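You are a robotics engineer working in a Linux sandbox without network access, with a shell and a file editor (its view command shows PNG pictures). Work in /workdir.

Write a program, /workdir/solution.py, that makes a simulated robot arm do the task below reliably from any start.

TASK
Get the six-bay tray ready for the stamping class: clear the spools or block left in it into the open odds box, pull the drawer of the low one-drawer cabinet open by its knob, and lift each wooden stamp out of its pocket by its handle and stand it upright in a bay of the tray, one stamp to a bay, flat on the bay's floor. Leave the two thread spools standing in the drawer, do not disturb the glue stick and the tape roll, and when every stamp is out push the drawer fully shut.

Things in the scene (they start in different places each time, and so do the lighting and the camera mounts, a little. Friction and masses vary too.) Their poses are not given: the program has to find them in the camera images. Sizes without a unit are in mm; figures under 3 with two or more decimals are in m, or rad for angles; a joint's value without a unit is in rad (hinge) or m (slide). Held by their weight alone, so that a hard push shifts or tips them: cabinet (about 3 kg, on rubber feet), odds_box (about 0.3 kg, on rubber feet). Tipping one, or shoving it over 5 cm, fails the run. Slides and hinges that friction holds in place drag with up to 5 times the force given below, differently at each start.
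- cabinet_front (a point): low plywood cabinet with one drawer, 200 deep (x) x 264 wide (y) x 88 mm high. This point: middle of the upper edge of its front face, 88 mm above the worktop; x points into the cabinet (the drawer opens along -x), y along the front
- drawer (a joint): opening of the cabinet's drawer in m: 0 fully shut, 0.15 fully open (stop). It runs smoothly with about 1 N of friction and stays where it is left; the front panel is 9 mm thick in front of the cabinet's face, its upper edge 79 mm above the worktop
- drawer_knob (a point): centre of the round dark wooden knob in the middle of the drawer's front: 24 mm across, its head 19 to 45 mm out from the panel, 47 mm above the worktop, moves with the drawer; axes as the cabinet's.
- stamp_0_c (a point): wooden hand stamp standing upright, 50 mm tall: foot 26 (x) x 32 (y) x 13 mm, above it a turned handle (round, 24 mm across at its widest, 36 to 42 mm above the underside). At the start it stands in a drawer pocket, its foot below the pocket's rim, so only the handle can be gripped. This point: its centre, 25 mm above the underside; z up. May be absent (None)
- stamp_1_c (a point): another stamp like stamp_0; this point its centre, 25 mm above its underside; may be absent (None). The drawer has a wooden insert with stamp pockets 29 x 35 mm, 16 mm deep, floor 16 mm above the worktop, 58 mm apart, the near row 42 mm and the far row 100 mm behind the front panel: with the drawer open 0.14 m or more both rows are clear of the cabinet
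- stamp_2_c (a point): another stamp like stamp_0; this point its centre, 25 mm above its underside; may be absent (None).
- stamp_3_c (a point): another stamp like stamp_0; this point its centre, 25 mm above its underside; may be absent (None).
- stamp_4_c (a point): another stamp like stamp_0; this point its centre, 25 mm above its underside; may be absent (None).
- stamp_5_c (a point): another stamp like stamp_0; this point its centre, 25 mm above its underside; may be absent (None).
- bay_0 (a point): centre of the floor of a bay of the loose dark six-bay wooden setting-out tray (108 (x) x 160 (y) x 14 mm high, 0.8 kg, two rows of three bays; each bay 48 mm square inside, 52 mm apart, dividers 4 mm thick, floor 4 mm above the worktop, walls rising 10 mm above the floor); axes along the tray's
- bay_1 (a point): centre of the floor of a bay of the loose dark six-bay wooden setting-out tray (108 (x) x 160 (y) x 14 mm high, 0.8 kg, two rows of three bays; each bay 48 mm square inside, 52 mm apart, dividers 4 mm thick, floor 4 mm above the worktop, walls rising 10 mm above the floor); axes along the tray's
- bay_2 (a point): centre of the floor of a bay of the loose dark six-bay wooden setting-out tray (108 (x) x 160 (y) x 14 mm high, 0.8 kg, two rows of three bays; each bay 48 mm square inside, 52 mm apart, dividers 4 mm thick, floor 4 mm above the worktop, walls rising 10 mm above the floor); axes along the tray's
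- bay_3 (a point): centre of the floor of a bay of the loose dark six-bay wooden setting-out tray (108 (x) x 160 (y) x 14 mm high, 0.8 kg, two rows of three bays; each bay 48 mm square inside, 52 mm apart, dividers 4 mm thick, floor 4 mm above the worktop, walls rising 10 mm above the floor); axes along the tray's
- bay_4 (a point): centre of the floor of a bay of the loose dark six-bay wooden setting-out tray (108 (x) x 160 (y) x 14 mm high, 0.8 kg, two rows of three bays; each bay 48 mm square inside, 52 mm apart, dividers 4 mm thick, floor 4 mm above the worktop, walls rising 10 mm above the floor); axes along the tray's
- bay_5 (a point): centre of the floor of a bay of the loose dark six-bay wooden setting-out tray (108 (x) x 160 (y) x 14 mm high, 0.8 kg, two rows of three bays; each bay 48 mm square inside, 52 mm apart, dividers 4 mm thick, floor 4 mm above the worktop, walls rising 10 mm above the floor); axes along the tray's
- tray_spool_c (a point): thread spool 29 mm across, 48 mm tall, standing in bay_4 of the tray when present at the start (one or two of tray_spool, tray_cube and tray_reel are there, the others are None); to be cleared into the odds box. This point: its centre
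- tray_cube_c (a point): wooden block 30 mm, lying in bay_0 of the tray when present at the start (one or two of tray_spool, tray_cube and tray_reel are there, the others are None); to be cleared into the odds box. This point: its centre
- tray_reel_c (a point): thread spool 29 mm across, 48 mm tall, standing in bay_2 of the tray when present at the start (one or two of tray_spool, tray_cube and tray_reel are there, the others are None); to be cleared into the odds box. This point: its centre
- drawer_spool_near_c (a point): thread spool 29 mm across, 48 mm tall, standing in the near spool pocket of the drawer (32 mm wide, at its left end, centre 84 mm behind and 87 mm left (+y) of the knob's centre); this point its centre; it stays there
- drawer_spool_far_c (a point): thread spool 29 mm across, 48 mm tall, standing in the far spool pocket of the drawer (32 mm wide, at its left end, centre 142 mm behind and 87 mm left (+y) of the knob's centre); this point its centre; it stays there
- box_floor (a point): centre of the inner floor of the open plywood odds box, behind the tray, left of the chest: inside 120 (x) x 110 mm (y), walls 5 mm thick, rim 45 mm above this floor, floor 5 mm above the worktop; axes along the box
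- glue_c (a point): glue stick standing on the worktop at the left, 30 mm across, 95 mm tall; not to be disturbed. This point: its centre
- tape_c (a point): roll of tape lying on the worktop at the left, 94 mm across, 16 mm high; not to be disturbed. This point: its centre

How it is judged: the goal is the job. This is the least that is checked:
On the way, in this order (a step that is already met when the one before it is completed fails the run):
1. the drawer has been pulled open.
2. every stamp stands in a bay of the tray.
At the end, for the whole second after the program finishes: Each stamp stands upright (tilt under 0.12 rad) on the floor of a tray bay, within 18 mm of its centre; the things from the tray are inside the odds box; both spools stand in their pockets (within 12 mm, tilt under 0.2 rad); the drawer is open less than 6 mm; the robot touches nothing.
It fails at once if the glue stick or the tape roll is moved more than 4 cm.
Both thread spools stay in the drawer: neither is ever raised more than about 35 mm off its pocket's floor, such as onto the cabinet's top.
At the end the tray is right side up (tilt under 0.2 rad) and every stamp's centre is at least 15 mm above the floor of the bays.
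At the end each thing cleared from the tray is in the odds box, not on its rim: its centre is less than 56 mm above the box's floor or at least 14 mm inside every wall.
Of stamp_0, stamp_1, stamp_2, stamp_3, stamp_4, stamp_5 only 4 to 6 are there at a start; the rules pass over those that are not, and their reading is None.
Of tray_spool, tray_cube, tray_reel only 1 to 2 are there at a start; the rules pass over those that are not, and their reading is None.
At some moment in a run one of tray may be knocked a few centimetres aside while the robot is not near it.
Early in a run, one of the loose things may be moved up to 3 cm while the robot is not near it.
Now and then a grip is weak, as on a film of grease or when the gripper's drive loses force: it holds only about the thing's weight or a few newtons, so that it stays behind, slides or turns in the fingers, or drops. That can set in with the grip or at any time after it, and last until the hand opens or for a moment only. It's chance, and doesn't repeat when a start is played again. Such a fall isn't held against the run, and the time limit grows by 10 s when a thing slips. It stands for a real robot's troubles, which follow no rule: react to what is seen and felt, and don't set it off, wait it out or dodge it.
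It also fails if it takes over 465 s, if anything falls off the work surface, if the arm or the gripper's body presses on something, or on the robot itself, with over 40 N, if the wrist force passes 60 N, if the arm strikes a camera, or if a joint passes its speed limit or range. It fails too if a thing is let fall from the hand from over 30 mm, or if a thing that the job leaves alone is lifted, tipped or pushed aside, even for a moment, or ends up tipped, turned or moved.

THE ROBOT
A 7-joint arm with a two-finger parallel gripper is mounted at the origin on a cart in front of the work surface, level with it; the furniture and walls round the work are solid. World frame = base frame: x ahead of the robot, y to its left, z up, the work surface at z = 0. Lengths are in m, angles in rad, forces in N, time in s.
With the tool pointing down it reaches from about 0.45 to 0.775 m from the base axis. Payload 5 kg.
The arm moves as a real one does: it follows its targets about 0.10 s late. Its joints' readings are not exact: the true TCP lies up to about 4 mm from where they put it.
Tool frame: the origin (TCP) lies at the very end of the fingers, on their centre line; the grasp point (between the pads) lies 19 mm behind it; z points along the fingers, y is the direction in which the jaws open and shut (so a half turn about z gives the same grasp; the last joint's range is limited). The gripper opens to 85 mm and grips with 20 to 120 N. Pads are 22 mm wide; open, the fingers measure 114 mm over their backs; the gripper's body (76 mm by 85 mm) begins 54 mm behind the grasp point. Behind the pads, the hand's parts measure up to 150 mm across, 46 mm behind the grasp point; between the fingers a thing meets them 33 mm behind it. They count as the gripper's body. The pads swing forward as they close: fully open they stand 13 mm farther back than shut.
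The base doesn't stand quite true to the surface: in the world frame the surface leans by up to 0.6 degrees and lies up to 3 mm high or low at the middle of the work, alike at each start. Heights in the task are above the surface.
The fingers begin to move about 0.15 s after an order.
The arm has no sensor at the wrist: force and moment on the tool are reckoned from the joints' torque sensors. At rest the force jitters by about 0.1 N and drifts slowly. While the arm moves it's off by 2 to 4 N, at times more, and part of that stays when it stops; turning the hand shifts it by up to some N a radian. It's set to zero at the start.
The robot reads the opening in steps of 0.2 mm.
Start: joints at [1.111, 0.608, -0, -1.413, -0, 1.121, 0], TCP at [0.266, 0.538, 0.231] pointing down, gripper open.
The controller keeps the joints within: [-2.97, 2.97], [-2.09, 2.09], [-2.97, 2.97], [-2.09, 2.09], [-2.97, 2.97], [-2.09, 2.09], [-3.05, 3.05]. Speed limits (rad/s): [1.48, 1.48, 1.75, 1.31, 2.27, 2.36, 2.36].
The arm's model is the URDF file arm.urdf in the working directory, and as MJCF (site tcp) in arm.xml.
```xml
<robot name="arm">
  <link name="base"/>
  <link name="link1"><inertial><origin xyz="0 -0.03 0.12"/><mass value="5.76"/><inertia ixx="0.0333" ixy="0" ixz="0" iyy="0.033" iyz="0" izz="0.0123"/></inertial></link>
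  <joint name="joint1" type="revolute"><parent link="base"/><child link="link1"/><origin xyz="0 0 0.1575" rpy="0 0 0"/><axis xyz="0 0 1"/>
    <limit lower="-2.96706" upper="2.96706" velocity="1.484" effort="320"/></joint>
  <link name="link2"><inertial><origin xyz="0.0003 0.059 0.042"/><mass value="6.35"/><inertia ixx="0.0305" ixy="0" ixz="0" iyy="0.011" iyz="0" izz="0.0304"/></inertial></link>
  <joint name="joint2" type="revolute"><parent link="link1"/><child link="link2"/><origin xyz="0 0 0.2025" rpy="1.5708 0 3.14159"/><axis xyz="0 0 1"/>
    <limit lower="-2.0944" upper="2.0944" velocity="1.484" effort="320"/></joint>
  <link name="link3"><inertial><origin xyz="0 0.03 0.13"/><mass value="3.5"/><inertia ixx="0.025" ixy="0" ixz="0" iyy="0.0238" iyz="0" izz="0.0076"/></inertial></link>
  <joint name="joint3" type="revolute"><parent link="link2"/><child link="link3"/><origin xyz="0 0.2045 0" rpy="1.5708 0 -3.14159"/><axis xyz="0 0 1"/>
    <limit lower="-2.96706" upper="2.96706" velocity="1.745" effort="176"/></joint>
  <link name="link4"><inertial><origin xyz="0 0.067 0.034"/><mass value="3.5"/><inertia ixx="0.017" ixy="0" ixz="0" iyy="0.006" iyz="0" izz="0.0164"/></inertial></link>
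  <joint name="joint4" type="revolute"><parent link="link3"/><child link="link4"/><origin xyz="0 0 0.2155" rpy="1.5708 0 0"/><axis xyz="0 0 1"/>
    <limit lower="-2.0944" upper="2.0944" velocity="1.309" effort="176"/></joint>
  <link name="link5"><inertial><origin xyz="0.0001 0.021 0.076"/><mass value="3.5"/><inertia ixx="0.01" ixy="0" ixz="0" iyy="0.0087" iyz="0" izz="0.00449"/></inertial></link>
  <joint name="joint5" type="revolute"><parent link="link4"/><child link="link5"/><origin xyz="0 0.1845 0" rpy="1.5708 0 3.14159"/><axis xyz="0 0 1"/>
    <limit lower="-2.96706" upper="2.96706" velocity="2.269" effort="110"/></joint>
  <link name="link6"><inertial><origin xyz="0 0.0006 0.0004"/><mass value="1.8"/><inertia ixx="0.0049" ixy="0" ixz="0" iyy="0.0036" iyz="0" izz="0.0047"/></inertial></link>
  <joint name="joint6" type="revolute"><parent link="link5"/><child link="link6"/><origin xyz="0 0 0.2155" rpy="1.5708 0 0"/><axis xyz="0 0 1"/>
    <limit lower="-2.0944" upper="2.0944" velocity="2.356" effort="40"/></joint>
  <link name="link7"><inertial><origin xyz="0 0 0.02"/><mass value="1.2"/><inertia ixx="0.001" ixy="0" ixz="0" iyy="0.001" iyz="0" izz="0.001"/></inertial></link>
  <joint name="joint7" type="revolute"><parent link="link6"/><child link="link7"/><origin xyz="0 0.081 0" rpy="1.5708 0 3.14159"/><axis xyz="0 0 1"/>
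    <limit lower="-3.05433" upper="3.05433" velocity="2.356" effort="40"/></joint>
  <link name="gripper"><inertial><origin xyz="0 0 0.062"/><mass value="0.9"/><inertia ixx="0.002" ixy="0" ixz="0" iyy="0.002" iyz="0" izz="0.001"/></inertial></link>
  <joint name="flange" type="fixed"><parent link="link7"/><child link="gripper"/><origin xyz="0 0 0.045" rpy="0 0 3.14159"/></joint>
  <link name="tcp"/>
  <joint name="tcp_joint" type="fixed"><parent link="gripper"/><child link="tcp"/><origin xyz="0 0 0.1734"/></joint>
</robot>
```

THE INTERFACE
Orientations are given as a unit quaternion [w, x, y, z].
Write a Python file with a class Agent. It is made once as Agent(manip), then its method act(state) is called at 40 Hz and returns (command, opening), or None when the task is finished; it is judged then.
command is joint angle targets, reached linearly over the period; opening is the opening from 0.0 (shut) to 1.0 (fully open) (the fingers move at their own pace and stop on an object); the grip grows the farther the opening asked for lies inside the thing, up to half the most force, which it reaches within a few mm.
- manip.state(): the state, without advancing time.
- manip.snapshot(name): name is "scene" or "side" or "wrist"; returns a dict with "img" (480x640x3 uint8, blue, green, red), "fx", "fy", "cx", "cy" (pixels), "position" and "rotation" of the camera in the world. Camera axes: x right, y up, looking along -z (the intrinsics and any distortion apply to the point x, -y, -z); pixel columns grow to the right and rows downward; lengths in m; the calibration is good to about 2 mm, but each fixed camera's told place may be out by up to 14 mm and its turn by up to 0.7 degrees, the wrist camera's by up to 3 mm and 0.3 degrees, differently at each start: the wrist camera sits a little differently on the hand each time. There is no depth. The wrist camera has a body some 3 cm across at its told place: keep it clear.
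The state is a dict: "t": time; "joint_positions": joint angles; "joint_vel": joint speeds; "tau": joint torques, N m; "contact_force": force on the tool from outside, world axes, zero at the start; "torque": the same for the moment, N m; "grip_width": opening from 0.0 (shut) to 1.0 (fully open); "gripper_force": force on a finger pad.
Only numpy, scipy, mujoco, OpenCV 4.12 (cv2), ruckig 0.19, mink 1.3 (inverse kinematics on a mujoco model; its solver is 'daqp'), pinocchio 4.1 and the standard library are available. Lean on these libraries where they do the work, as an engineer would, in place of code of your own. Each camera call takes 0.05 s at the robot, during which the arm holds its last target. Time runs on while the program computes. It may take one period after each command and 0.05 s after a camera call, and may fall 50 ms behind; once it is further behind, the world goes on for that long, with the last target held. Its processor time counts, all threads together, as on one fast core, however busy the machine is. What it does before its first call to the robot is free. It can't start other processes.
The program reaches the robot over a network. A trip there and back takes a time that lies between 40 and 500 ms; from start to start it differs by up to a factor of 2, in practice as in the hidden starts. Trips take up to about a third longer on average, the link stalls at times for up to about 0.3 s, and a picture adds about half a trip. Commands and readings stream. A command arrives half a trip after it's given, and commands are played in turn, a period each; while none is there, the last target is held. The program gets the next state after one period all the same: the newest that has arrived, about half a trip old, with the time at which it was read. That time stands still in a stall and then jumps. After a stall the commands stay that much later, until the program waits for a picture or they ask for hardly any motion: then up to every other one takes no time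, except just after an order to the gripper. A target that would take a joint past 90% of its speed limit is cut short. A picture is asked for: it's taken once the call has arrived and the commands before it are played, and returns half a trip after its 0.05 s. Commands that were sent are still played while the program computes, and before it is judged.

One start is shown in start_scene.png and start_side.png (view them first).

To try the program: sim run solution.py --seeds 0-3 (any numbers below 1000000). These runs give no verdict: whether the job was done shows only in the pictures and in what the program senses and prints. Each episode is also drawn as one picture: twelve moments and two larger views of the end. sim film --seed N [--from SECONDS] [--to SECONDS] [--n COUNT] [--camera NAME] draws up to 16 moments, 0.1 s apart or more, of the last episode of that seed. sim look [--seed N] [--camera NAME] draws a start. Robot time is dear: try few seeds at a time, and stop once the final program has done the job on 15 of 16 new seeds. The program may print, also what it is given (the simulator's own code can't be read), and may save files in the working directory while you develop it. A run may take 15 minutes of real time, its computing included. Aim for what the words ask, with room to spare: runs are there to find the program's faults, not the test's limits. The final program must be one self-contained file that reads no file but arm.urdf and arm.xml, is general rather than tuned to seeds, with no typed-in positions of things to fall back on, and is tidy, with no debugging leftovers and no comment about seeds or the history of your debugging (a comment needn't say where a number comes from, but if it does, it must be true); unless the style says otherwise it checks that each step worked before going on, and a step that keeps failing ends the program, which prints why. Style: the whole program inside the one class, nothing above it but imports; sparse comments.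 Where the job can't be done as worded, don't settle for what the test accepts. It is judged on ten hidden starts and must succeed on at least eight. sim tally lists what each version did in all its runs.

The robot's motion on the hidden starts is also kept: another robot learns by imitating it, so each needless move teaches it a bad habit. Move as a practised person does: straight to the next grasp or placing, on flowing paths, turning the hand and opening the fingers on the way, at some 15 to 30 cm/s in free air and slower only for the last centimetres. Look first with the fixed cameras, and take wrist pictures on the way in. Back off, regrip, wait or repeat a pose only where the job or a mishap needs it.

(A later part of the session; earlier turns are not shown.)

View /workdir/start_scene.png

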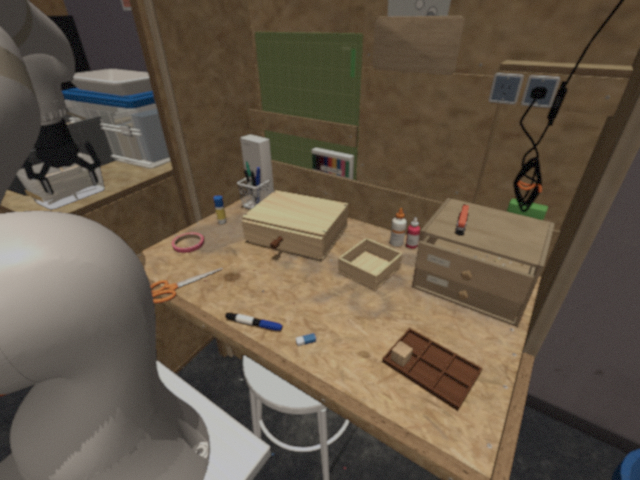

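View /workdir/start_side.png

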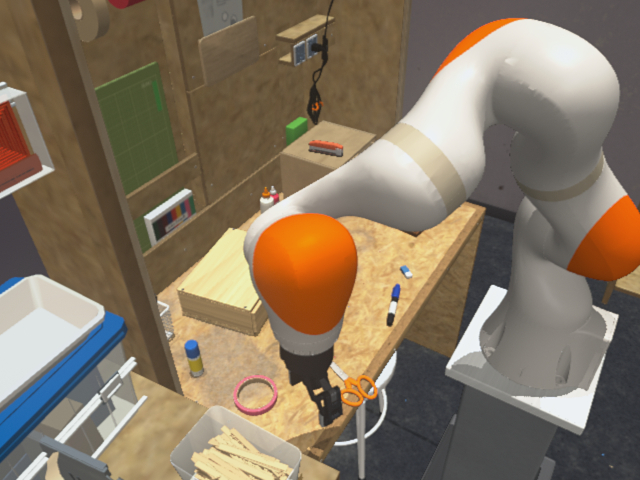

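```bash
cd /workdir && wc -l solution.py && sed -n 1,430p solution.py
```

```bash
cd /workdir && sed -n 431,900p solution.py
```

```text
916 solution.py
from contextlib import suppress
from itertools import product
from types import SimpleNamespace

import cv2
import mink
import mujoco
import numpy as np
import ruckig
from scipy.ndimage import map_coordinates
from scipy.optimize import minimize
from scipy.spatial.transform import Rotation


class Agent:
    """Clears the tray, opens the drawer, stands the stamps in the tray's bays and shuts the drawer.

    A pose is (x, y, z, yaw, tilt, spin), with ZYZ Euler angles. The hand's frame lies at the TCP, its z axis
    pointing back to the wrist. A stamp's frame lies in the middle of its handle's bulb.
    """

    DT = 0.025
    STROKE = 0.085
    FAST, SLOW = 0.28, 0.08
    CARRY_HEIGHT, CLEAR_HEIGHT = 0.12, 0.105
    PULL = 0.146
    MAX_LEAN = 0.96
    TRIES = 6
    CAMERA_MOUNT = (0.075, 0.0117, 0.1421)
    BOX_RIM = (0.125, 0.115, 0.05)
    # Keep-out boxes (x, y, yaw, depth, width, top): the chest, its half-open drawer and knob, the back, the right end.
    FURNITURE = [(0.75, -0.33, 0, 0.2, 0.26, 0.175), (0.63, -0.33, 0, 0.04, 0.26, 0.152),
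                 (0.6, -0.333, 0, 0.03, 0.03, 0.135), (0.95, 0, 0, 0.28, 2, 1), (0.5, -0.7, 0, 2, 0.26, 1)]
    # Both run from right to left, so that a stamp is not carried over the others.
    BAYS = [(x, y) for y in (-0.052, 0, 0.052) for x in (0.026, -0.026)]
    POCKETS = [(x, y) for y in (-0.087, -0.029, 0.029) for x in (0.084, 0.142)]

    def __init__(self, manip):
        cv2.setNumThreads(1)
        self.manip = manip
        model = mujoco.MjModel.from_xml_path("arm.xml")
        self.arm, self.sensed_arm = mink.Configuration(model), mink.Configuration(model)
        self.tool_task = mink.FrameTask("tcp", "site", position_cost=100, orientation_cost=4)
        self.elbow_task = mink.PostureTask(model, [0, 0, 0.1, 0, 0.1, 0, 0], gain=0.05)
        self.elbow_task.set_target(np.zeros(7))
        self.limits = [mink.ConfigurationLimit(model, gain=0.2, min_distance_from_limits=0.015),
                       mink.VelocityLimit(model, {f"joint{i}": 1.1 if i < 5 else 1.9 for i in range(1, 8)})]
        # Convex parts, each with its material, stacked along z.
        self.shapes = {
            "tray": [("dark", self.cuboid(0.108, 0.160, 0, 0.014))],
            "knob": [("knob", self.turned((7, -13), (12, -7), (12, 5), (9.5, 12), (6, 17))[:, ::-1]),
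                     ("knob", self.turned((6, 17), (6, 24))[:, ::-1])],
            "block": [("odd", self.cuboid(0.03, 0.03, -0.015, 0.015))],
            "spool": [("odd", self.turned((14.5, -24), (14.5, -19.5))),
                      ("thread", self.turned((13.5, -19.5), (13.5, 19.5))),
                      ("odd", self.turned((14.5, 19.5), (14.5, 24)))],
            "stamp": [("sole", self.cuboid(0.024, 0.03, -0.039, -0.0373)),
                      ("foot", self.cuboid(0.026, 0.032, -0.0373, -0.026)),
                      ("handle", self.turned((5.5, -26), (5.5, -18))),
                      ("handle", self.turned((5.5, -18), (9.5, -10), (12, -3), (12, 3), (7.5, 11)))],
        }
        self.gap = self.STROKE
        self.camera_shift = np.zeros(3)
        self.worktop_redness, self.colours = {}, {}
        self.boxed, self.waiting, self.placed, self.strays = [], [], {}, []
        self.job = self.do_job()

    def act(self, state):
        self.state = state
        try:
            next(self.job)
        except StopIteration:
            return None
        except RuntimeError as reason:
            print("Giving up:", reason)
            return None
        return self.follow_hand(), self.gap / self.STROKE

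    # The job

    def do_job(self):
        self.arm.update(self.state["joint_positions"])
        self.hand = self.sensed_hand()
        self.survey()
        yield from self.clear_tray()
        yield from self.open_drawer()
        yield from self.set_out_stamps()
        yield from self.shut_drawer()
        print(f"Done: {len(self.boxed)} in the odds box, {len(self.placed)} stamps in the tray, drawer shut.")

    def survey(self):
        view = self.look("scene")
        in_reach, span = self.pose(0.59, 0), (0.24, 0.45, 0.6)
        self.box = self.find_rim(view, "odds box", self.BOX_RIM, in_reach, span, 0.003)
        cabinet = self.find_rim(view, "cabinet", (0.19, 0.254, 0.088), in_reach, span, 0.003)
        self.knob = self.knob_shut = self.shift(cabinet, -0.141, 0, 0.047)
        self.tray = self.find_tray(view, in_reach, span)

    def clear_tray(self):
        self.gap = 0.048
        for visit in range(self.TRIES):
            view = yield from self.look_at_tray(0, 0.14)
            if visit == 0:
                self.calibrate_height(view)
            odds = self.find_odds(view)
            standing = [odd for odd in odds if odd.match > 0.3]
            self.waiting = standing[1:]
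            if standing:
                yield from self.put_in_box(standing[0])
            elif odds or visit == 0:
                # A knock to the tray can topple a spool.
                yield from self.put_in_box((yield from self.search("spool", self.tray)))
            if len(odds) <= 1:
                return
        raise RuntimeError("the tray does not get empty")

    def look_at_tray(self, y, height, held=None):
        """Picture the whole tray, following it if it was knocked aside; None if the held stamp is lost on the way."""
        for _ in range(3):
            if not (yield from self.travel(self.shift(self.tray, -0.026, y), height, held)):
                return None
            view = self.look()
            if held:
                if not self.holding():
                    return None
                self.check_hold(view, held)
            self.tray = self.find_tray(view, self.tray)
            if self.in_sight(view, self.place(self.tray, self.cuboid(0.09, 0.14, 0, 0.014))):
                return view
        raise RuntimeError("the tray does not come into full view")

    def put_in_box(self, thing):
        for _ in range(self.TRIES):
            held = yield from self.pick(thing)
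            spots = [(0.02, 0), (-0.026, 0)] if self.waiting else [(-0.026, 0), (0.02, 0)]
            if (yield from self.travel(self.shift(self.box, -0.026), self.CARRY_HEIGHT, held)):
                self.find_box(self.look())
                targets = [[self.shift(self.box, x, y, z) for x, y in spots] for z in (0.007, 0.02, 0.033)]
                if (yield from self.put_down(held, self.plan_put(held, held.pose[4], *targets), touch=False)):
                    self.boxed.append(self.in_world(held))
                    return
            thing = yield from self.search(thing.kind, self.landing_spot())
            if np.all(np.abs(self.local(self.box, thing.pose[:3])) < (0.055, 0.05, 0.058)):
                self.boxed.append(thing)
                return
        raise RuntimeError(f"the {thing.kind} keeps getting away")

    def open_drawer(self):
        for attempt in range(self.TRIES):
            self.gap = 0.046
            yield from self.travel(self.shift(self.knob, -0.025), self.CARRY_HEIGHT)
            view = self.look()
            if attempt == 0:
                self.calibrate_sideways(view)
                self.knob = self.knob_shut = self.square_to_panel(view, self.find_knob(view))
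            else:
                self.knob = self.find_knob(view)
            grasp, pulled = self.shift(self.knob, 0, 0, -0.015), self.shift(self.knob_shut, -self.PULL, 0, -0.015)
            yield from self.move(*self.overhead(grasp, self.CLEAR_HEIGHT), *self.descent(grasp))
            yield from self.set_gap(0.022)
            gripped = yield from self.move((pulled, 0.15, 0), go_on=self.holding)
            yield from self.set_gap(0.042)
            if not gripped:
                opening = -self.local(self.knob_shut, self.last_held[:3])[0] - 0.02
                self.knob = self.shift(self.knob_shut, -max(opening, 0))
                continue
            self.knob = self.shift(self.knob_shut, -self.PULL)
            yield from self.look_in_drawer()
            if -self.local(self.knob_shut, self.knob[:3])[0] > 0.141:
                return
        raise RuntimeError("the drawer does not come open")

    def look_in_drawer(self):
        yield from self.travel(self.shift(self.knob, 0.075, -0.035), self.CARRY_HEIGHT)
        view = self.look()
        insert_front = self.at_height(self.shift(self.knob, 0.041), 0.032)
        strip = self.top_view(view, view.votes["dark"], self.shift(insert_front, 0.03), (120, 200), 0.0005)
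        rows = np.flatnonzero((strip > 0).sum(1) > np.maximum((strip < 0).sum(1), 100))
        self.knob = self.shift(self.knob, 0.0005 * rows[0] - 0.03) if len(rows) else self.knob_shut
        self.waiting = self.find_stamps(view)

    def set_out_stamps(self):
        if not self.waiting:
            raise RuntimeError("no stamp is to be seen in the drawer")
        for _ in range(4 * self.TRIES):
            if self.strays:
                yield from self.put_in_tray((yield from self.search("stamp", self.strays.pop())))
            else:
                yield from self.put_in_tray(self.waiting.pop(0))
            if not (self.waiting or self.strays):
                self.check_tray((yield from self.look_at_tray(0.052, self.CARRY_HEIGHT)))
            if not (self.waiting or self.strays):
                yield from self.look_in_drawer()
            if not (self.waiting or self.strays):
                return
        raise RuntimeError("the stamps do not stay standing in the tray")

    def put_in_tray(self, stamp):
        for _ in range(self.TRIES):
            if self.note_if_placed(stamp):
                return
            held = yield from self.pick(stamp)
            if held.can_stand:
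                column = next((y for x, y in self.BAYS if (x, y) not in self.placed), 0)
                view = yield from self.look_at_tray(column, self.CARRY_HEIGHT, held)
                if view:
                    goal = self.plan_put(held, 0, self.check_tray(view), self.spare_spots(0))
                    if (yield from self.put_down(held, goal, touch=True)) and self.note_if_placed(self.in_world(held)):
                        return
            else:
                # Lay it where there is room to take it by the handle with the hand leaning.
                goal = self.plan_put(held, np.copysign(np.pi / 2, held.pose[4]), self.spare_spots(0.004))
                if (yield from self.travel(goal, self.CARRY_HEIGHT, held)):
                    yield from self.put_down(held, goal, touch=False)
            stamp = yield from self.search("stamp", self.landing_spot())
        raise RuntimeError("a stamp cannot be stood in the tray")

    def note_if_placed(self, stamp):
        sole = self.local(self.tray, self.place(stamp.pose, self.shapes["stamp"][0][1]))
        for bay in self.BAYS:
            if np.all(np.abs(sole - (*bay, 0.005)) < (0.027, 0.027, 0.006)) and np.cos(stamp.pose[4]) > np.cos(0.15):
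                self.placed[bay] = self.relative(self.tray, stamp.pose)
                return True
        return False

    def shut_drawer(self):
        self.gap = 0.0
        start = self.shift(self.knob, -0.034, 0, -0.015)
        yield from self.move(*self.overhead(start, self.CLEAR_HEIGHT), (start, self.FAST, 0.004),
                             (self.shift(start, 0.014), 0.05, 0.004),
                             (self.shift(self.knob_shut, -0.033, 0, -0.015), 0.15, 0.004),
                             (self.shift(self.knob_shut, -0.0245, 0, -0.015), 0.03, 0))
        if not (yield from self.feel(self.turn(self.knob_shut)[:, 0], 0.006, self.rest_force, 8, 0.0014)):
            raise RuntimeError("the drawer's stop was not felt")
        back = self.shift(self.hand, -0.015)
        yield from self.move((back, self.FAST, 0.01), (self.at_height(back, self.CLEAR_HEIGHT), self.FAST, 0))
        self.knob = self.knob_shut
        if self.local(self.knob_shut, self.find_knob(self.look())[:3])[0] < -0.003:
            raise RuntimeError("the drawer does not shut")

    def search(self, kind, near):
        """Find a thing that got away, looking first where it was last known to be."""
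        self.gap = 0.05
        others = [self.spare_spots(0)[0], self.tray, self.box, self.shift(self.knob, 0.09),
                  self.shift(self.knob, -0.04, -0.1), self.shift(self.tray, 0.1), self.shift(self.tray, -0.07, 0.12)]
        for spot in [near, *sorted(others, key=lambda spot: np.linalg.norm((spot - near)[:2]))]:
            first = yield from self.look_for_stray(self.pose(spot[0] - 0.055, spot[1], 0.15))
            for thing in self.find_stamps(first) if kind == "stamp" else self.find_odds(first):
                if thing.kind == kind and thing.match > 0.4:
                    return thing
            thing = self.find_stray([first], kind, spot)
            if thing:
                x, y = thing.pose[:2]
                aside = np.copysign(0.04, y - first.origin[1]) - self.CAMERA_MOUNT[1]
                second = yield from self.look_for_stray(self.pose(x - 0.04, y + aside, self.CARRY_HEIGHT))
                thing = self.find_stray([second, first], kind, thing.pose)
            if thing:
                return thing
        raise RuntimeError(f"a {kind} got away and is not to be found")

    def look_for_stray(self, viewpoint):
        boxes = self.obstacles()
        while self.room(boxes, viewpoint, self.gap) < 0.015 and viewpoint[2] < 0.25:
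            viewpoint = self.shift(viewpoint, -0.01, 0, 0.005)
        yield from self.travel(viewpoint, viewpoint[2])
        view = self.look()
        if self.in_sight(view, self.place(self.tray, [(0, -0.07, 0), (0, 0.07, 0)])):
            self.tray = self.find_tray(view, self.tray)
        if self.in_sight(view, self.place(self.box, [(-0.04, -0.06, 0.05), (-0.04, 0.06, 0.05)])):
            with suppress(RuntimeError):
                self.find_box(view)
        for thing in self.known_things():
            self.blank_out(view, thing)
        return view

    def landing_spot(self):
        """A dropped thing flies on a little in the direction in which it was carried."""
        return self.last_held + np.clip(self.hand - self.last_held, -0.05, 0.02)

    def spare_spots(self, z):
        """Places on the bare worktop between drawer and tray, with their x axis along the worktop."""
        middle = (self.shift(self.knob, 0.04, -0.132) + self.shift(self.tray, 0, 0.08)) / 2
        return [self.pose(max(middle[0], 0.46), middle[1] + y, z, -np.pi / 2) for y in (0, 0.03, -0.03)]

    # Handling

    def pick(self, thing):
        plan = self.plan_grasp(thing)
        self.gap = plan.gap
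        margin = 0.004 if plan.room < 0.004 else 0
        above = self.shift(plan.hand, 0, 0, margin)
        yield from self.move(*self.overhead(above, max(self.CLEAR_HEIGHT, above[2] + 0.05)), *self.descent(above))
        if margin and (yield from self.feel((0, 0, -1), margin, None, 5)):
            yield from self.move((self.shift(self.hand, 0, 0, 0.002), self.SLOW, 0))
        yield from self.set_gap(plan.grip)
        return SimpleNamespace(kind=thing.kind, pose=self.relative(self.hand, thing.pose),
                               gap=min(plan.gap, plan.width + 0.012), can_stand=plan.can_stand)

    def put_down(self, held, goal, touch):
        eased = self.gap + 0.0013

        def lowering():
            # With the grip eased, a thing that lands early slides in the fingers and cannot be pressed hard.
            holding = self.holding()
            if self.hand[2] < goal[2] + 0.033:
                self.gap = eased
            return holding

        while self.holding():
            if (yield from self.move(*self.overhead(goal, self.hand[2]), *self.descent(goal), go_on=lowering)):
                break
        else:
            return False
        if touch:
            yield from self.feel((0, 0, -1), 0.004, self.rest_force, 3.5)
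        arrived = self.holding()
        yield from self.set_gap(held.gap)
        return arrived

    def holding(self):
        force, closed = self.state["gripper_force"], self.state["grip_width"] * self.STROKE < self.gap + 0.0005
        if (force < 0.5 and closed) or (force < 0.005 and self.state["t"] > self.grip_due):
            return False
        self.last_held = self.sensed_hand()
        return True

    def in_world(self, held):
        return SimpleNamespace(kind=held.kind, pose=self.compose(self.hand, held.pose))

    def set_gap(self, gap):
        wait = 0.36 if gap < self.gap else 0.18
        self.gap, self.grip_due = gap, self.state["t"] + 1.8
        for _ in range(round(wait / self.DT)):
            yield

    def plan_grasp(self, thing):
        turn = self.turn(thing.pose)
        pointer = turn[:, 0] if abs(turn[2, 2]) > np.cos(0.15) else turn[:, 2]
        # Each grip: the part, its height on the thing's axis, the gap that squeezes it, and how deep to reach past it.
        flat = (0.008, 0.004, 0, -0.004)
        grips = {"stamp": [(3, 0, 0.0216, (0.018, 0.012, 0.007, 0.004)), (1, -0.032, 0.0245, flat)],
                 "spool": [(0, 0, 0.0275, flat)], "block": [(0, 0, 0.0285, flat)]}[thing.kind]
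        plans = []
        yaws = self.turns(np.arctan2(pointer[1], pointer[0]), 8 if thing.kind == "spool" else 4)
        for yaw, lean in product(yaws, np.linspace(-0.84, 0.84, 9)):
            axes = self.turn(self.pose(0, 0, 0, yaw, lean))
            across, along_jaws, up = turn[:, 2] @ axes
            if abs(along_jaws) > 0.15:
                continue
            slant = abs(np.arctan2(across, up))
            for part, height, grip, depths in grips:
                width = np.ptp(self.shapes[thing.kind][part][1] @ turn.T @ axes[:, 1])
                can_stand = part == 3 and slant < self.MAX_LEAN
                effort = max(slant, abs(lean)) if can_stand else 2 + 2 * abs(lean)
                for depth, play in product(depths, (0.018, 0.009)):
                    tcp = thing.pose[:3] + turn[:, 2] * height - axes @ (0.005 * np.sin(lean), 0, depth)
                    plans.append(SimpleNamespace(
                        hand=self.pose(*tcp, yaw, lean), width=width, gap=width + play, grip=grip,
                        can_stand=can_stand, cost=effort + 0.15 * abs(yaw - self.hand[3]) - 40 * depth - 30 * play))
        return self.best_plan(plans, f"there is no room to grip the {thing.kind}")

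    def plan_put(self, held, tilt, *choices):
        """The hand pose that rests the held thing at a tilt on one of the spots; later lists of spots are makeshifts."""
        lean = np.clip(tilt - held.pose[4], -self.MAX_LEAN, self.MAX_LEAN)
        points = self.place(held.pose, np.vstack([points for _, points in self.shapes[held.kind]]))
        plans = []
        for makeshift, spots in enumerate(choices):
            for rank, spot in enumerate(spots):
                wanted = spot[3] + (np.pi if tilt < 0 and held.kind == "stamp" else 0)
                for i, yaw in enumerate(self.turns(spot[3] - (held.pose[5] if held.can_stand else 0), 8)):
                    hand = self.pose(0, 0, 0, yaw, lean)
                    hand[:2] = spot[:2] - self.place(hand, held.pose[:3])[:2]
                    hand[2] = spot[2] - self.place(hand, points)[:, 2].min()
                    plans.append(SimpleNamespace(hand=hand, gap=held.gap, load=self.place(hand, points),
                                                 cost=3 * makeshift + 0.1 * rank + i % 2 + 0.3 * abs(yaw - wanted)))
        return self.best_plan(plans, f"there is no room to put the {held.kind} down").hand

    def best_plan(self, plans, complaint):
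        boxes = self.obstacles()
        best, lowest = None, np.inf
        for plan in sorted(plans, key=lambda plan: plan.cost):
            if plan.cost >= lowest:
                break
            if not self.reachable(plan.hand):
                continue
            plan.room = self.room(boxes, plan.hand, plan.gap)
            if hasattr(plan, "load") and self.distances(boxes, plan.load).min() < -0.0005:
                continue
            cost = plan.cost + 150 * max(0, 0.0045 - plan.room)
            if plan.room > 0.0005 and cost < lowest:
                best, lowest = plan, cost
        if best is None:
            raise RuntimeError(complaint)
        return best

    def reachable(self, hand):
        stretch = np.linalg.norm(self.place(hand, (0, 0, 0.2994)) - (0, 0, 0.36))
        least = 0.43 if abs(hand[4]) > 0.1 else 0.365
        return least < stretch < 0.78 and abs(hand[3] - np.arctan2(hand[1], hand[0])) < 2.5

    @staticmethod
    def turns(yaw, count):
        return (yaw + np.arange(count) * 2 * np.pi / count + np.pi) % (2 * np.pi) - np.pi

    def room(self, boxes, hand, gap):
        """The clearance of the fingers, the hand, its camera and the wrist, taken as spheres (x, y, z, radius)."""
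        finger = np.array([*product((-11, 11), (0, 7), [0], [0]), *product((-7, 0, 7), [4], (4, 11, 18, 25), [4]),
                           *product((-6, 6), [8], (22, 32, 42), [7]), *product((-8, 8), [18], [57], [11])])
        finger = finger / 1000 + (0, gap / 2, 0, 0)
        body = np.array([*product((-18, 18), (-23, 0, 23), (90, 115, 145), [20]),
                         *product((-8, 8), (-60, 60), (77, 97), [13]),
                         (75, 12, 142, 23), (0, 0, 205, 60), (0, 0, 295, 95)]) / 1000
        balls = np.vstack([finger, finger * (1, -1, 1, 1), body])
        return np.min(self.distances(boxes, self.place(hand, balls[:, :3])) - balls[:, 3])

    def obstacles(self):
        """What is known to stand on the worktop, as rows (x, y, yaw, depth, width, top)."""
        boxes = [(self.tray, 0, 0, 9, 9, 0), (self.tray, 0, 0, 0.108, 0.16, 0.004), (self.box, 0, 0, 0.13, 0.12, 0.005),
                 (self.knob_shut, 0.141, 0, 0.2, 0.264, 0.088), (self.knob, 0.01, 0, 0.045, 0.024, 0.059),
                 (self.knob, 0.0365, 0, 0.009, 0.264, 0.079), (self.knob, 0.13, 0, 0.18, 0.242, 0.032)]
        boxes += [(self.tray, x, 0, 0.004, 0.16, 0.014) for x in (-0.052, 0, 0.052)]
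        boxes += [(self.tray, 0, y, 0.108, 0.004, 0.014) for y in (-0.078, -0.026, 0.026, 0.078)]
        boxes += [(self.box, x, 0, 0.005, 0.12, 0.05) for x in (-0.0625, 0.0625)]
        boxes += [(self.box, 0, y, 0.13, 0.005, 0.05) for y in (-0.0575, 0.0575)]
        boxes += [(self.knob, x, 0.087, 0.029, 0.029, 0.064) for x in (0.084, 0.142)]
        # The glue stick and the tape roll are somewhere left of the cabinet.
        boxes.append((self.pose(*self.knob_shut[:2]), 0, 0.32, 2, 0.3, 0.12))
        for thing in self.known_things():
            for _, points in self.shapes[thing.kind]:
                points = self.place(thing.pose * (0, 0, 1, 0, 1, 1), points)
```

```text
                boxes.append((thing.pose, *(points.min(0) + points.max(0))[:2] / 2, *np.ptp(points, axis=0)[:2], points[:, 2].max()))
        return np.array([(*self.shift(pose, x, y)[[0, 1, 3]], *size) for pose, x, y, *size in boxes] + self.FURNITURE)

    def known_things(self):
        placed = [SimpleNamespace(kind="stamp", pose=self.compose(self.tray, pose)) for pose in self.placed.values()]
        return self.boxed + self.waiting + placed

    @staticmethod
    def distances(boxes, points):
        x, y, yaw, depth, width, top = boxes.T[:, :, None]
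        flat = (points[:, 0] - x + 1j * (points[:, 1] - y)) * np.exp(-1j * yaw)
        outside = np.array([np.abs(flat.real) - depth / 2, np.abs(flat.imag) - width / 2, points[:, 2] - top])
        return (np.linalg.norm(outside.clip(0), axis=0) + outside.max(0).clip(None, 0)).min(0)

    # Motion

    def follow_hand(self):
        turn = mink.SO3.from_matrix(self.turn(self.hand) * (1, -1, -1))
        self.tool_task.set_target(mink.SE3.from_rotation_and_translation(turn, self.hand[:3]))
        for _ in range(2):
            speed = mink.solve_ik(self.arm, [self.tool_task, self.elbow_task], self.DT / 2, "daqp", 1e-3, limits=self.limits)
            self.arm.integrate_inplace(speed, self.DT / 2)
        return self.arm.q

    def sensed_hand(self):
        self.sensed_arm.update(self.state["joint_positions"])
        tool = self.sensed_arm.get_transform_frame_to_world("tcp", "site").as_matrix()
        return self.pose(*tool[:3, 3], np.arctan2(tool[0, 1], -tool[1, 1]), np.arctan2(-tool[2, 0], -tool[2, 2]))

    def profile(self, length, speed):
        limits, path = ruckig.InputParameter(1), ruckig.Trajectory(1)
        limits.target_position = [length]
        limits.max_velocity, limits.max_acceleration, limits.max_jerk = [speed], [0.9], [7.0]
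        ruckig.Ruckig(1).calculate(limits, path)
        return np.array([path.at_time(t)[0][0] for t in np.arange(0, path.duration + self.DT, self.DT)])

    def move(self, *legs, go_on=lambda: True):
        """Follow legs (goal, speed, blend radius at the goal). Brakes and returns False once go_on() fails."""
        steps, start, tail, radius = np.zeros((0, 6)), self.hand, 0, 0
        for goal, speed, blend in legs:
            change = goal - start
            lean = max(abs(start[4]), abs(goal[4]))
            length = max(np.linalg.norm(change * (1, 1, 1, 0.22 + 0.3 * lean, 0.6, 0)), 1e-5)
            along = self.profile(length, speed)
            overlap = min(tail, np.sum(along[1:] < radius))
            leg = np.outer(np.diff(along) / length, change)
            steps = np.vstack([steps, np.zeros((len(leg) - overlap, 6))])
            steps[-len(leg):] += leg
            start, tail, radius = goal, np.sum(along[:-1] > length - blend), blend
        path = self.hand + np.cumsum(steps, axis=0)
        ticks = np.arange(len(path))
        clock, rate = -1.0, 1.0
        while clock < ticks[-1] and rate > 0:
            if rate < 1 or not go_on():
                rate = max(rate - 0.1, 0)
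            clock += rate
            self.hand = np.array([np.interp(clock, ticks, column) for column in path.T])
            yield
        return rate == 1

    def overhead(self, goal, height):
        """Legs up, across and to the given height above the goal, bent round the robot's base and the furniture."""
        legs = [(self.at_height(self.hand, height), self.FAST, 0.045)] if self.hand[2] < self.CLEAR_HEIGHT - 0.005 else []
        start, end = legs[0][0] if legs else self.hand, self.at_height(goal, height)
        middle = (start + end) / 2
        if np.linalg.norm((end - start)[:2]) > 0.12:
            if np.hypot(*middle[:2]) < 0.41:
                middle[:2] *= 0.45 / np.hypot(*middle[:2])
            for _ in range(4):
                way = np.linspace([start, middle], [middle, end], 5, axis=1).reshape(-1, 6)
                room = [self.room(np.array(self.FURNITURE), hand, self.gap) for hand in way]
                if min(room) >= min(0.02, room[0], room[-1]):
                    break
                middle[0] -= 0.02
        if not np.allclose(middle, (start + end) / 2):
            legs.append((middle, self.FAST, 0.068))
        return legs + [(end, self.FAST, 0.036)]

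    def descent(self, goal):
        return [(self.shift(goal, 0, 0, 0.018), self.FAST, 0.012), (goal, self.SLOW, 0)]

    def travel(self, goal, height, held=None):
        # Close to the base, the hand can only point straight down higher up.
        height = max(height, 0.06 + np.sqrt(max(0, 0.42 ** 2 - goal[:2] @ goal[:2])))
        while not (yield from self.move(*self.overhead(goal, height), go_on=lambda: not held or self.holding())):
            if not self.holding():
                return False
        return True

    def feel(self, direction, reach, rest, force, most_lead=0.0007):
        """Feel forward until the force rises, never far enough ahead of the delayed readings to push hard."""
        for _ in range(round(10 / self.DT)):
            lead = (self.hand - self.sensed_hand())[:3] @ direction
            if rest is None and lead < most_lead:
                rest = self.state["contact_force"]
            if rest is not None and lead < 2 * most_lead and (rest - self.state["contact_force"]) @ direction > force:
                return True
            step = np.clip(most_lead - lead, 0, 0.004 * self.DT)
            reach -= step
            if reach < 0:
                break
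            self.hand = self.hand + step * self.pose(*direction)
            yield
        return False

    # Geometry

    @staticmethod
    def pose(*values):
        return np.array(values + (0,) * (6 - len(values)), float)

    @staticmethod
    def turn(pose):
        return Rotation.from_euler("ZYZ", pose[3:]).as_matrix()

    def place(self, frame, points):
        return np.asarray(points) @ self.turn(frame).T + frame[:3]

    def local(self, frame, points):
        return (points - frame[:3]) @ self.turn(frame)

    def relative(self, frame, pose):
        """A pose as seen from a frame, keeping only the part of its tilt that is about the frame's y axis."""
        turn = self.turn(frame).T @ self.turn(pose)
        tilt, spin = np.arctan2(turn[0, 2], turn[2, 2]), np.arctan2(turn[1, 0], turn[1, 1])
        return self.pose(*self.local(frame, pose[:3]), 0, tilt, spin)

    def compose(self, frame, pose):
        """The inverse of relative()."""
        return self.pose(*self.place(frame, pose[:3]), frame[3], frame[4] + pose[4], pose[5])

    @staticmethod
    def shift(pose, x, y=0.0, z=0.0):
        cos, sin = np.cos(pose[3]), np.sin(pose[3])
        return pose + (cos * x - sin * y, sin * x + cos * y, z, 0, 0, 0)

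    @staticmethod
    def at_height(pose, z):
        return np.r_[pose[:2], z, pose[3:]]

    @staticmethod
    def cuboid(depth, width, bottom, top):
        return np.array(list(product((-depth / 2, depth / 2), (-width / 2, width / 2), (bottom, top))))

    @staticmethod
    def turned(*rings):
        """Points on rings (radius, z), given in mm."""
        return np.array([(r * np.cos(a), r * np.sin(a), z) for r, z in rings for a in np.arange(20) * np.pi / 10]) / 1000

    # Pictures

    def look(self, camera="wrist"):
        """Take a picture and let each pixel vote, from -1 to 1, on each material."""
        shot = self.manip.snapshot(camera)
        self.state = self.manip.state()
        self.rest_force = self.state["contact_force"]
        image = cv2.GaussianBlur(shot["img"].astype(np.float32), (0, 0), 0.8)
        blue, green, red = cv2.split(cv2.log(image + 1))
        # These colour ratios, with the camera's compression of highlights undone, hardly change in shadow.
        warm, yellow = (red - green) / (1 - image[..., 2] / 565), green - blue
        view = SimpleNamespace(
            image=image, warm=warm, yellow=yellow, seen=np.pad(np.ones(np.subtract(warm.shape, 2), bool), 1),
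            lens=np.array([[shot["fx"], 0, shot["cx"]], [0, shot["fy"], shot["cy"]], [0, 0, 1]]),
            turn=Rotation.from_quat(shot["rotation"], scalar_first=True).as_matrix() * (1, -1, -1),
            origin=np.array(shot["position"]))
        if camera == "wrist":
            # The arm is still settling when the picture is taken: the camera's place tells where the hand was.
            view.hand = self.sensed_hand()
            view.hand[:3] += view.origin - self.place(view.hand, self.CAMERA_MOUNT)
            view.origin += self.turn(view.hand) @ self.camera_shift
            view.seen &= ~self.finger_mask(view)
        redness = warm - 0.35 * yellow
        redness -= self.worktop_redness.setdefault(camera, np.median(redness[view.seen & (yellow > 0.14)][::16]))
        votes = {"dark": (redness - 0.1) / 0.04,
                 "knob": (redness - 0.06) / 0.03,
                 "thread": np.maximum(np.minimum(-warm, yellow - 0.15), yellow - 1.0) / 0.1,
                 "sole": np.minimum(warm - 0.45, 0.28 - yellow) / 0.1}
        view.votes = {material: vote.clip(-1, 1) * view.seen for material, vote in votes.items()}
        if self.colours:
            self.vote_on_stamps(view)
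        return view

    def finger_mask(self, view):
        corners = np.array([*product((-12, 10), (-1, 9), [0]), *product((-15, 15), (-1, 16), [15]),
                            *product((-22, 22), (-1, 35), (58, 100))]) / 1000
        corners[:, 1] += self.state["grip_width"] * self.STROKE / 2
        mask = np.zeros(view.seen.shape, np.uint8)
        for side in (1, -1):
            pixels = self.project(view, self.place(view.hand, corners * (1, side, 1)))
            cv2.fillConvexPoly(mask, cv2.convexHull(pixels.astype(np.int32)), 1)
        return mask > 0

    def vote_on_stamps(self, view):
        """Against the tray and the drawer's insert, rough colours will do; against the worktop they must be close."""
        dark = cv2.erode((view.votes["dark"] > 0.5).astype(np.uint8), np.ones((3, 3)))
        on_dark = cv2.morphologyEx(dark, cv2.MORPH_CLOSE, np.ones((91, 91))) > 0
        (foot, _), (handle, _) = self.colours["foot"], self.colours["handle"]
        warmth = (view.warm - foot) / (handle - foot)
        rough = {"foot": 0.45 - warmth, "handle": np.minimum(warmth - 0.45, 1.65 - warmth)}
        for material, (warm, yellow) in self.colours.items():
            difference = np.hypot(view.warm - warm, (view.yellow - yellow) / 1.7)
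            difference[(warmth < 0) & (material == "foot")] /= 2
            vote = np.where(on_dark & (view.votes["thread"] < 0), rough[material] / 0.2, 2 - difference / 0.025)
            # Blur mixes the colours at an edge: drop thin lines, and give patches their rim back.
            vote = cv2.dilate(cv2.erode(vote.clip(-1, 1), np.ones((3, 3))), np.ones((3, 3)))
            vote = np.where(on_dark, vote, cv2.dilate(vote, np.ones((3, 3))))
            view.votes[material] = vote * (view.seen & (view.image[..., 2] < 252))

    def vote_on_odds(self, view, elsewhere):
        """The bare wood of the block and the spools stands out only against the tray."""
        window, masks = self.draw(view, "tray", self.tray)
        odd = view.votes["odd"] = np.float32(elsewhere) * view.seen
        odd[window][masks["dark"]] = -view.votes["dark"][window][masks["dark"]]
        odd[view.votes["thread"] > 0] = -1

    def in_sight(self, view, points):
        pixels = self.project(view, points)
        return np.all((pixels > 20) & (pixels < (620, 310)))

    @staticmethod
    def project(view, points):
        rays = (points - view.origin) @ view.turn @ view.lens.T
        return rays[..., :2] / np.maximum(rays[..., 2:], 0.01)

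    @staticmethod
    def unproject(view, pixels, z):
        rays = np.c_[pixels, np.ones(len(pixels))] @ np.linalg.inv(view.lens).T @ view.turn.T
        return view.origin + rays * (z - view.origin[2]) / np.minimum(rays[:, 2:], -0.01)

    def top_view(self, view, image, pose, half, cell):
        """Resample an image on the level plane through a pose: rows along its x axis, columns along y."""
        axes = self.turn(pose)[:, :2] * cell
        warp = view.lens @ view.turn.T @ np.c_[axes[:, ::-1], pose[:3] - axes @ half - view.origin]
        return cv2.warpPerspective(image, warp, (2 * half[1] + 1, 2 * half[0] + 1),
                                   flags=cv2.INTER_LINEAR | cv2.WARP_INVERSE_MAP, borderMode=cv2.BORDER_REPLICATE)

    def draw(self, view, kind, pose):
        """Paint a shape's parts from back to front; returns a window of the picture and a mask for each material."""
        turn, parts, size = self.turn(pose), self.shapes[kind], np.array(view.seen.shape[::-1])
        outlines = [self.project(view, points @ turn.T + pose[:3]) for _, points in parts]
        corners = np.vstack(outlines).astype(int)
        low = np.clip(corners.min(0) - 6, 0, size - 1)
        high = np.clip(corners.max(0) + 8, low + 1, size)
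        labels = np.zeros((high - low)[::-1], np.uint8)
        eye = (view.origin - pose[:3]) @ turn[:, 2]
        numbers = {material: i + 1 for i, (material, _) in enumerate(parts)}
        for i in np.argsort([min(eye - points[0, 2], points[-1, 2] - eye) for _, points in parts]):
            hull = cv2.convexHull(((outlines[i] - low) * 16).astype(np.int32))
            cv2.fillConvexPoly(labels, hull, numbers[parts[i][0]], shift=4)
        return np.s_[low[1]:high[1], low[0]:high[0]], {material: labels == i for material, i in numbers.items()}

    def blank_out(self, view, thing):
        window, masks = self.draw(view, thing.kind, thing.pose)
        covered = cv2.dilate(sum(masks.values()).astype(np.uint8), np.ones((9, 9), np.uint8)) > 0
        for layer in (view.seen, *view.votes.values()):
            layer[window][covered] = 0

    def rate(self, views, kind, pose):
        """A thing at a pose, with the sum of the votes for it and the mean vote for its least convincing material."""
        votes, areas = 0, 0
        for view in views:
            window, masks = self.draw(view, kind, pose)
            votes += np.array([view.votes[material][window][mask].sum() for material, mask in masks.items()])
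            areas += np.array([np.count_nonzero(view.seen[window] & mask) for mask in masks.values()])
        match = min((vote / area for vote, area in zip(votes, areas) if area > 0.2 * areas.sum()), default=0)
        # The worktop has patches in the colour of a stamp's foot.
        weights = [0.35 if material == "foot" else 1 for material in masks]
        return SimpleNamespace(kind=kind, pose=pose, votes=votes @ weights, area=areas.sum(), match=match)

    def fit(self, views, kind, pose, steps):
        """Refine those coordinates of a pose that have a step size."""
        basis = np.diag(self.pose(*steps))[np.nonzero(steps)]
        simplex = np.vstack([np.zeros(len(basis)), np.eye(len(basis))])
        for scale in (1, -0.5):
            best = minimize(lambda x: -self.rate(views, kind, pose + x @ basis).votes, simplex[0], method="Nelder-Mead",
                            options={"initial_simplex": scale * simplex, "xatol": 0.12, "fatol": np.inf,
                                     "maxfev": 30 * len(basis)})
            pose = pose + best.x @ basis
        return self.rate(views, kind, pose)

    def colour_of(self, view, thing, material):
        window, masks = self.draw(view, thing.kind, thing.pose)
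        mask = masks[material] & view.seen[window]
        return np.array([np.median(layer[window][mask]) if mask.sum() > 50 else np.nan
                         for layer in (view.warm, view.yellow)], np.float32)

    # Finding things

    def calibrate_height(self, view):
        """Correct the wrist camera's height from the size at which it sees the tray."""
        tray = self.fit([view], "tray", self.tray, (0.001, 0.001, -0.004, 0.005))
        self.correct_camera(view, np.array([0, 0, -tray.pose[2]]))
        self.tray = self.at_height(tray.pose, 0)

    def calibrate_sideways(self, view):
        """Correct the wrist camera's place on the hand from where it sees the corners of the fingertips."""
        contrast = np.log(np.maximum(2 * view.image[..., 2] - view.image[..., 0], 20)).T
        shifts = np.mgrid[-20:20:0.5, -20:20:0.5].reshape(2, -1).T
        errors = []
        for side in (1, -1):
            corner = np.array([0.008, side * (self.gap / 2 + 0.0005), 0.001])
            score = 0
            for far_end, outward in (((-0.016, 0, 0), (side, 0)), ((0, side * 0.006, 0), (0, -1))):
                edge = self.project(view, self.place(view.hand, corner + np.outer(np.linspace(0.15, 1, 10), far_end)))
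                outer, inner = (map_coordinates(contrast, (edge + shifts[:, None] + np.multiply(d, outward)).T, order=1)
                                for d in (1.5, -1.5))
                score += (outer - inner).mean(0)
            tip = self.place(view.hand, corner)
            errors.append(tip - self.unproject(view, [self.project(view, tip) + shifts[score.argmax()]], tip[2])[0])
        if np.linalg.norm(errors[0] - errors[1]) < 0.003:
            self.correct_camera(view, np.mean(errors, axis=0))

    def correct_camera(self, view, error):
        if np.linalg.norm(error) < 0.008:
            view.origin += error
            self.camera_shift = self.camera_shift + error @ self.turn(view.hand)

    def find_rim(self, view, name, size, guess, span, cell):
        """Find a level rectangle (depth, width, height) whose four edges are lighter than what lies beside them."""
        light = np.log(view.image[..., 1] + 8)
        half = np.round(np.array(size[:2]) / 2 / cell).astype(int)
        search = np.round(np.array(span[:2]) / cell).astype(int)
        best, found = 0.65, None
        for yaw in guess[3] + np.arange(-span[2], span[2] + 0.01, 0.04):
            frame = self.pose(*guess[:2], size[2], yaw)
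            top = self.top_view(view, light, frame, search + half + 3, cell)
            score = 0
            for axis, line in enumerate([(2 * half[1], 1), (1, 2 * half[0])]):
                sides = [cv2.blur(np.clip((top - np.roll(top, d, axis)) / 0.12, -1, 1), line) for d in (3, -3)]
                edge = np.sqrt(np.maximum(*sides).clip(0))
                score += (np.roll(edge, half[axis], axis) + np.roll(edge, -half[axis], axis)) / 4
            _, peak, _, at = cv2.minMaxLoc(score[half[0] + 3:-half[0] - 3, half[1] + 3:-half[1] - 3])
            if peak > best:
                best, found = peak, self.shift(frame, *((at[::-1] - search) * cell), -size[2])
        if found is None:
            raise RuntimeError(f"the {name} is not to be seen")
        return found

    def find_box(self, view):
        self.box = self.find_rim(view, "odds box", self.BOX_RIM, self.box, (0.06, 0.06, 0.32), 0.0015)

    def find_patch(self, view, material, size, guess, span, cell):
        """Find a level rectangle (depth, width, height) of a material, with none of it round about."""
        inner = np.round(np.array(size[:2]) / cell / 2).astype(int) * 2 + 1
        search = np.round(np.array(span[:2]) / cell).astype(int)
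        found = []
        for yaw in guess[3] + np.arange(-span[2], span[2] + 0.01, 0.04):
            frame = self.pose(*guess[:2], size[2], yaw)
            top = self.top_view(view, view.votes[material], frame, search + inner, cell)
            patch, wider = (cv2.boxFilter(top, -1, sides[::-1], normalize=False) for sides in (inner, inner + 8))
            _, peak, _, at = cv2.minMaxLoc((2 * patch - wider)[inner[0]:-inner[0], inner[1]:-inner[1]])
            found.append((peak, self.shift(frame, *((at[::-1] - search) * cell))))
        return self.at_height(max(found, key=lambda item: item[0])[1], guess[2])

    def find_tray(self, view, guess, span=(0.1, 0.1, 0.4)):
        guess = self.find_patch(view, "dark", (0.108, 0.16, 0.012), guess, span, 0.003)
        tray = self.fit([view], "tray", guess, (0.002, 0.002, 0, 0.02))
        if tray.match < -0.2 or tray.area < 1000:
            raise RuntimeError("the tray is not to be seen")
        return tray.pose

    def find_odds(self, view):
        self.vote_on_odds(view, elsewhere=0)
        bays = [self.shift(self.tray, x, y, 0.004) for x, y in self.BAYS]
        return [self.likeliest([self.fit([view], "block", self.shift(bay, 0, 0, 0.015), (0.004, 0.004, 0, 0.2)),
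                                self.fit([view], "spool", self.shift(bay, 0, 0, 0.024), (0.004, 0.004))])
                for bay in bays if self.top_view(view, view.votes["dark"], bay, (12, 12), 0.001).mean() < 0]

    def find_knob(self, view):
        guess = self.find_patch(view, "knob", (0.026, 0.024, 0.047), self.knob, (0.08, 0.08, 0), 0.002)
        knob = self.fit([view], "knob", guess, (0.003, 0.002))
        if knob.match < 0.3:
            raise RuntimeError("the drawer's knob is not to be seen")
        return knob.pose

    def square_to_panel(self, view, knob):
        """The knob's pose with the yaw along which the edges of the front panel are sharpest."""
        light = np.log(view.image[..., 1] + 8)
        yaws = knob[3] + np.arange(-0.2, 0.2, 0.002)
        panel = self.shift(knob, 0.036, 0, 0.032)
        strips = [self.top_view(view, light, self.pose(*panel[:3], yaw), (30, 200), 0.0005) for yaw in yaws]
        return self.pose(*knob[:3], yaws[np.argmax([np.sum(np.diff(strip.mean(1)) ** 2) for strip in strips])])

    def find_stamps(self, view):
        """The stamps standing in pockets: only there does a pale foot surround a warmer handle."""
        stamps = [SimpleNamespace(kind="stamp", pose=self.shift(self.knob, x, y, 0.008)) for x, y in self.POCKETS]
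        stamps = [stamp for stamp in stamps if self.in_sight(view, stamp.pose[:3])
                  and self.colour_of(view, stamp, "handle")[0] - self.colour_of(view, stamp, "foot")[0] > 0.06]
        if stamps and not self.colours:
            self.colours = {material: np.median([self.colour_of(view, stamp, material) for stamp in stamps], axis=0)
                            for material in ("handle", "foot")}
            self.vote_on_stamps(view)
        fits = [self.fit([view], "stamp", stamp.pose, (0.0015, 0.0015)) for stamp in stamps]
        return [fit for fit in fits if fit.match > 0.2]

    def check_hold(self, view, held):
        """Update the pose of a held stamp if it has slid or turned in the fingers."""
        expected = self.rate([view], "stamp", self.compose(view.hand, held.pose))
        found = self.fit([view], "stamp", expected.pose, (0, 0, -0.004, 0, 0, 0.1))
        turned = self.fit([view], "stamp", found.pose, (0.002, 0.002, -0.002, 0, 0.2, 0.1))
        if turned.votes > 1.08 * found.votes:
            found = turned
        pose = self.relative(view.hand, found.pose)
        if found.votes > 1.08 * expected.votes and (pose[2] < held.pose[2] - 0.002 or abs(pose[4] - held.pose[4]) > 0.1):
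            held.pose = self.pose(pose[0], 0, min(pose[2], held.pose[2]), *pose[3:])
        self.blank_out(view, found)

    def check_tray(self, view):
        """Check that the stamps put in the tray still stand there, and return the floors of the free bays."""
        for bay, pose in list(self.placed.items()):
            pose = self.compose(self.tray, pose)
            if self.in_sight(view, pose[:3]):
                stamp = self.fit([view], "stamp", pose, (0.003, 0.003, 0, 0, 0, 0.15))
                del self.placed[bay]
                if not (stamp.match > 0.25 and self.note_if_placed(stamp)):
                    self.strays.append(pose)
        floors = [self.shift(self.tray, *bay, 0.004) for bay in self.BAYS if bay not in self.placed]
        return [floor for floor in floors if np.mean(self.top_view(view, view.votes["dark"], floor, (15, 18), 0.001) < 0) < 0.1]

    def find_stray(self, views, kind, spot):
        for view in views:
            self.vote_on_odds(view, elsewhere=0.5 if kind == "spool" else 0)
        return self.find_by_colour(views, kind) or (self.find_block(views, spot) if kind == "block" else None)

    def find_by_colour(self, views, kind):
        """Find a thing that may lie anyhow, starting from the patches of its colour in the first view."""
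        # The telling material, then the ways (height, tilt, spin) to rest on the flat and on uneven ground.
        material, flat, propped = {
            "stamp": ("handle", [(0.039, 0, 0), (0.012, 1.6, 0), (0.012, 1.71, np.pi / 2)], [(0.04, 0.5, 0), (0, 2.1, 0)]),
            "spool": ("thread", [(0.024, 0, 0), (0.0145, np.pi / 2, 0)], []),
            "block": ("odd", [(0.015, 0, 0)], [])}[kind]
        boxes = self.obstacles()
        guesses = []
        for _, pixel in self.peaks(cv2.GaussianBlur(views[0].votes[material].clip(0), (0, 0), 10), 0.25, 35):
            for floor, rest in product((0, 0.032, 0.088), flat + propped):
                x, y, z = self.unproject(views[0], [pixel], floor + rest[0])[0]
                below = np.array([[x, y, floor]])
                uneven = self.distances(boxes[boxes[:, 5] > 0], below)[0] < 0.035
                supported = self.distances(boxes[boxes[:, 5] == floor], below)[0] < 0.01
                if supported and self.distances(boxes, below)[0] > -0.016 and (uneven or rest in flat):
                    poses = [self.pose(x, y, z, yaw, *rest[1:]) for yaw in np.arange(16) * np.pi / 8]
                    guesses.append((self.likeliest(self.rate(views, kind, pose) for pose in poses), uneven))
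        fits = []
        for guess, uneven in sorted(guesses, key=lambda guess: -guess[0].votes)[:5]:
            fit = self.fit(views, kind, guess.pose, (0.004, 0.004, 0.005 * uneven, 0.2))
            tipped = self.fit(views, kind, fit.pose, (0.002, 0.002, 0.003, 0.15, 0.2, 0.3)) if uneven else fit
            fit = tipped if tipped.votes > 1.05 * fit.votes else fit
            if fit.match > 0.3 and fit.area > 1000 * len(views) and abs(fit.pose[2] - guess.pose[2]) < 0.025:
                fits.append(fit)
        return self.likeliest(fits)

    def find_block(self, views, spot):
        """Off the tray, the block shows only by its top: four straight edges round an even colour, in every view."""
        layers = [np.dstack([np.log(view.image[..., 1] + 8) / 0.06, view.warm / 0.02, view.yellow / 0.03,
                             view.votes["dark"] < 0]) for view in views]
        boxes = self.obstacles()
        best, found = 0.79, None
        for yaw in np.arange(12) * np.pi / 24:
            frame, score = self.pose(*spot[:2], 0.031, yaw), 0
            for view, layer in zip(views, layers):
                top = self.top_view(view, layer, frame, (120, 150), 0.001)
                pale, colour = cv2.blur(top[..., 3], (25, 25)), cv2.blur(top[..., 2], (4, 4))
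                score -= 0.25 * np.sqrt(np.abs(cv2.blur(colour ** 2, (23, 23)) - cv2.blur(colour, (23, 23)) ** 2))
                for axis, line in enumerate([(25, 1), (1, 25)]):
                    step = cv2.blur(np.clip(np.roll(top, 1, axis) - np.roll(top, -1, axis), -1, 1), line)
                    edge = np.sqrt(np.linalg.norm(step[..., :3], axis=2).clip(0, 1))
                    score += pale * sum(np.roll(edge, d, axis) for d in (-15, -14, 14, 15)) / 8
            for peak, (column, row) in self.peaks(score[20:-20, 20:-20] / len(views), best, 10):
                pose = self.shift(frame, (row - 100) * 0.001, (column - 130) * 0.001, -0.015)
                if self.distances(boxes, self.at_height(pose, 0.03)[None, :3])[0] > 0.013:
```

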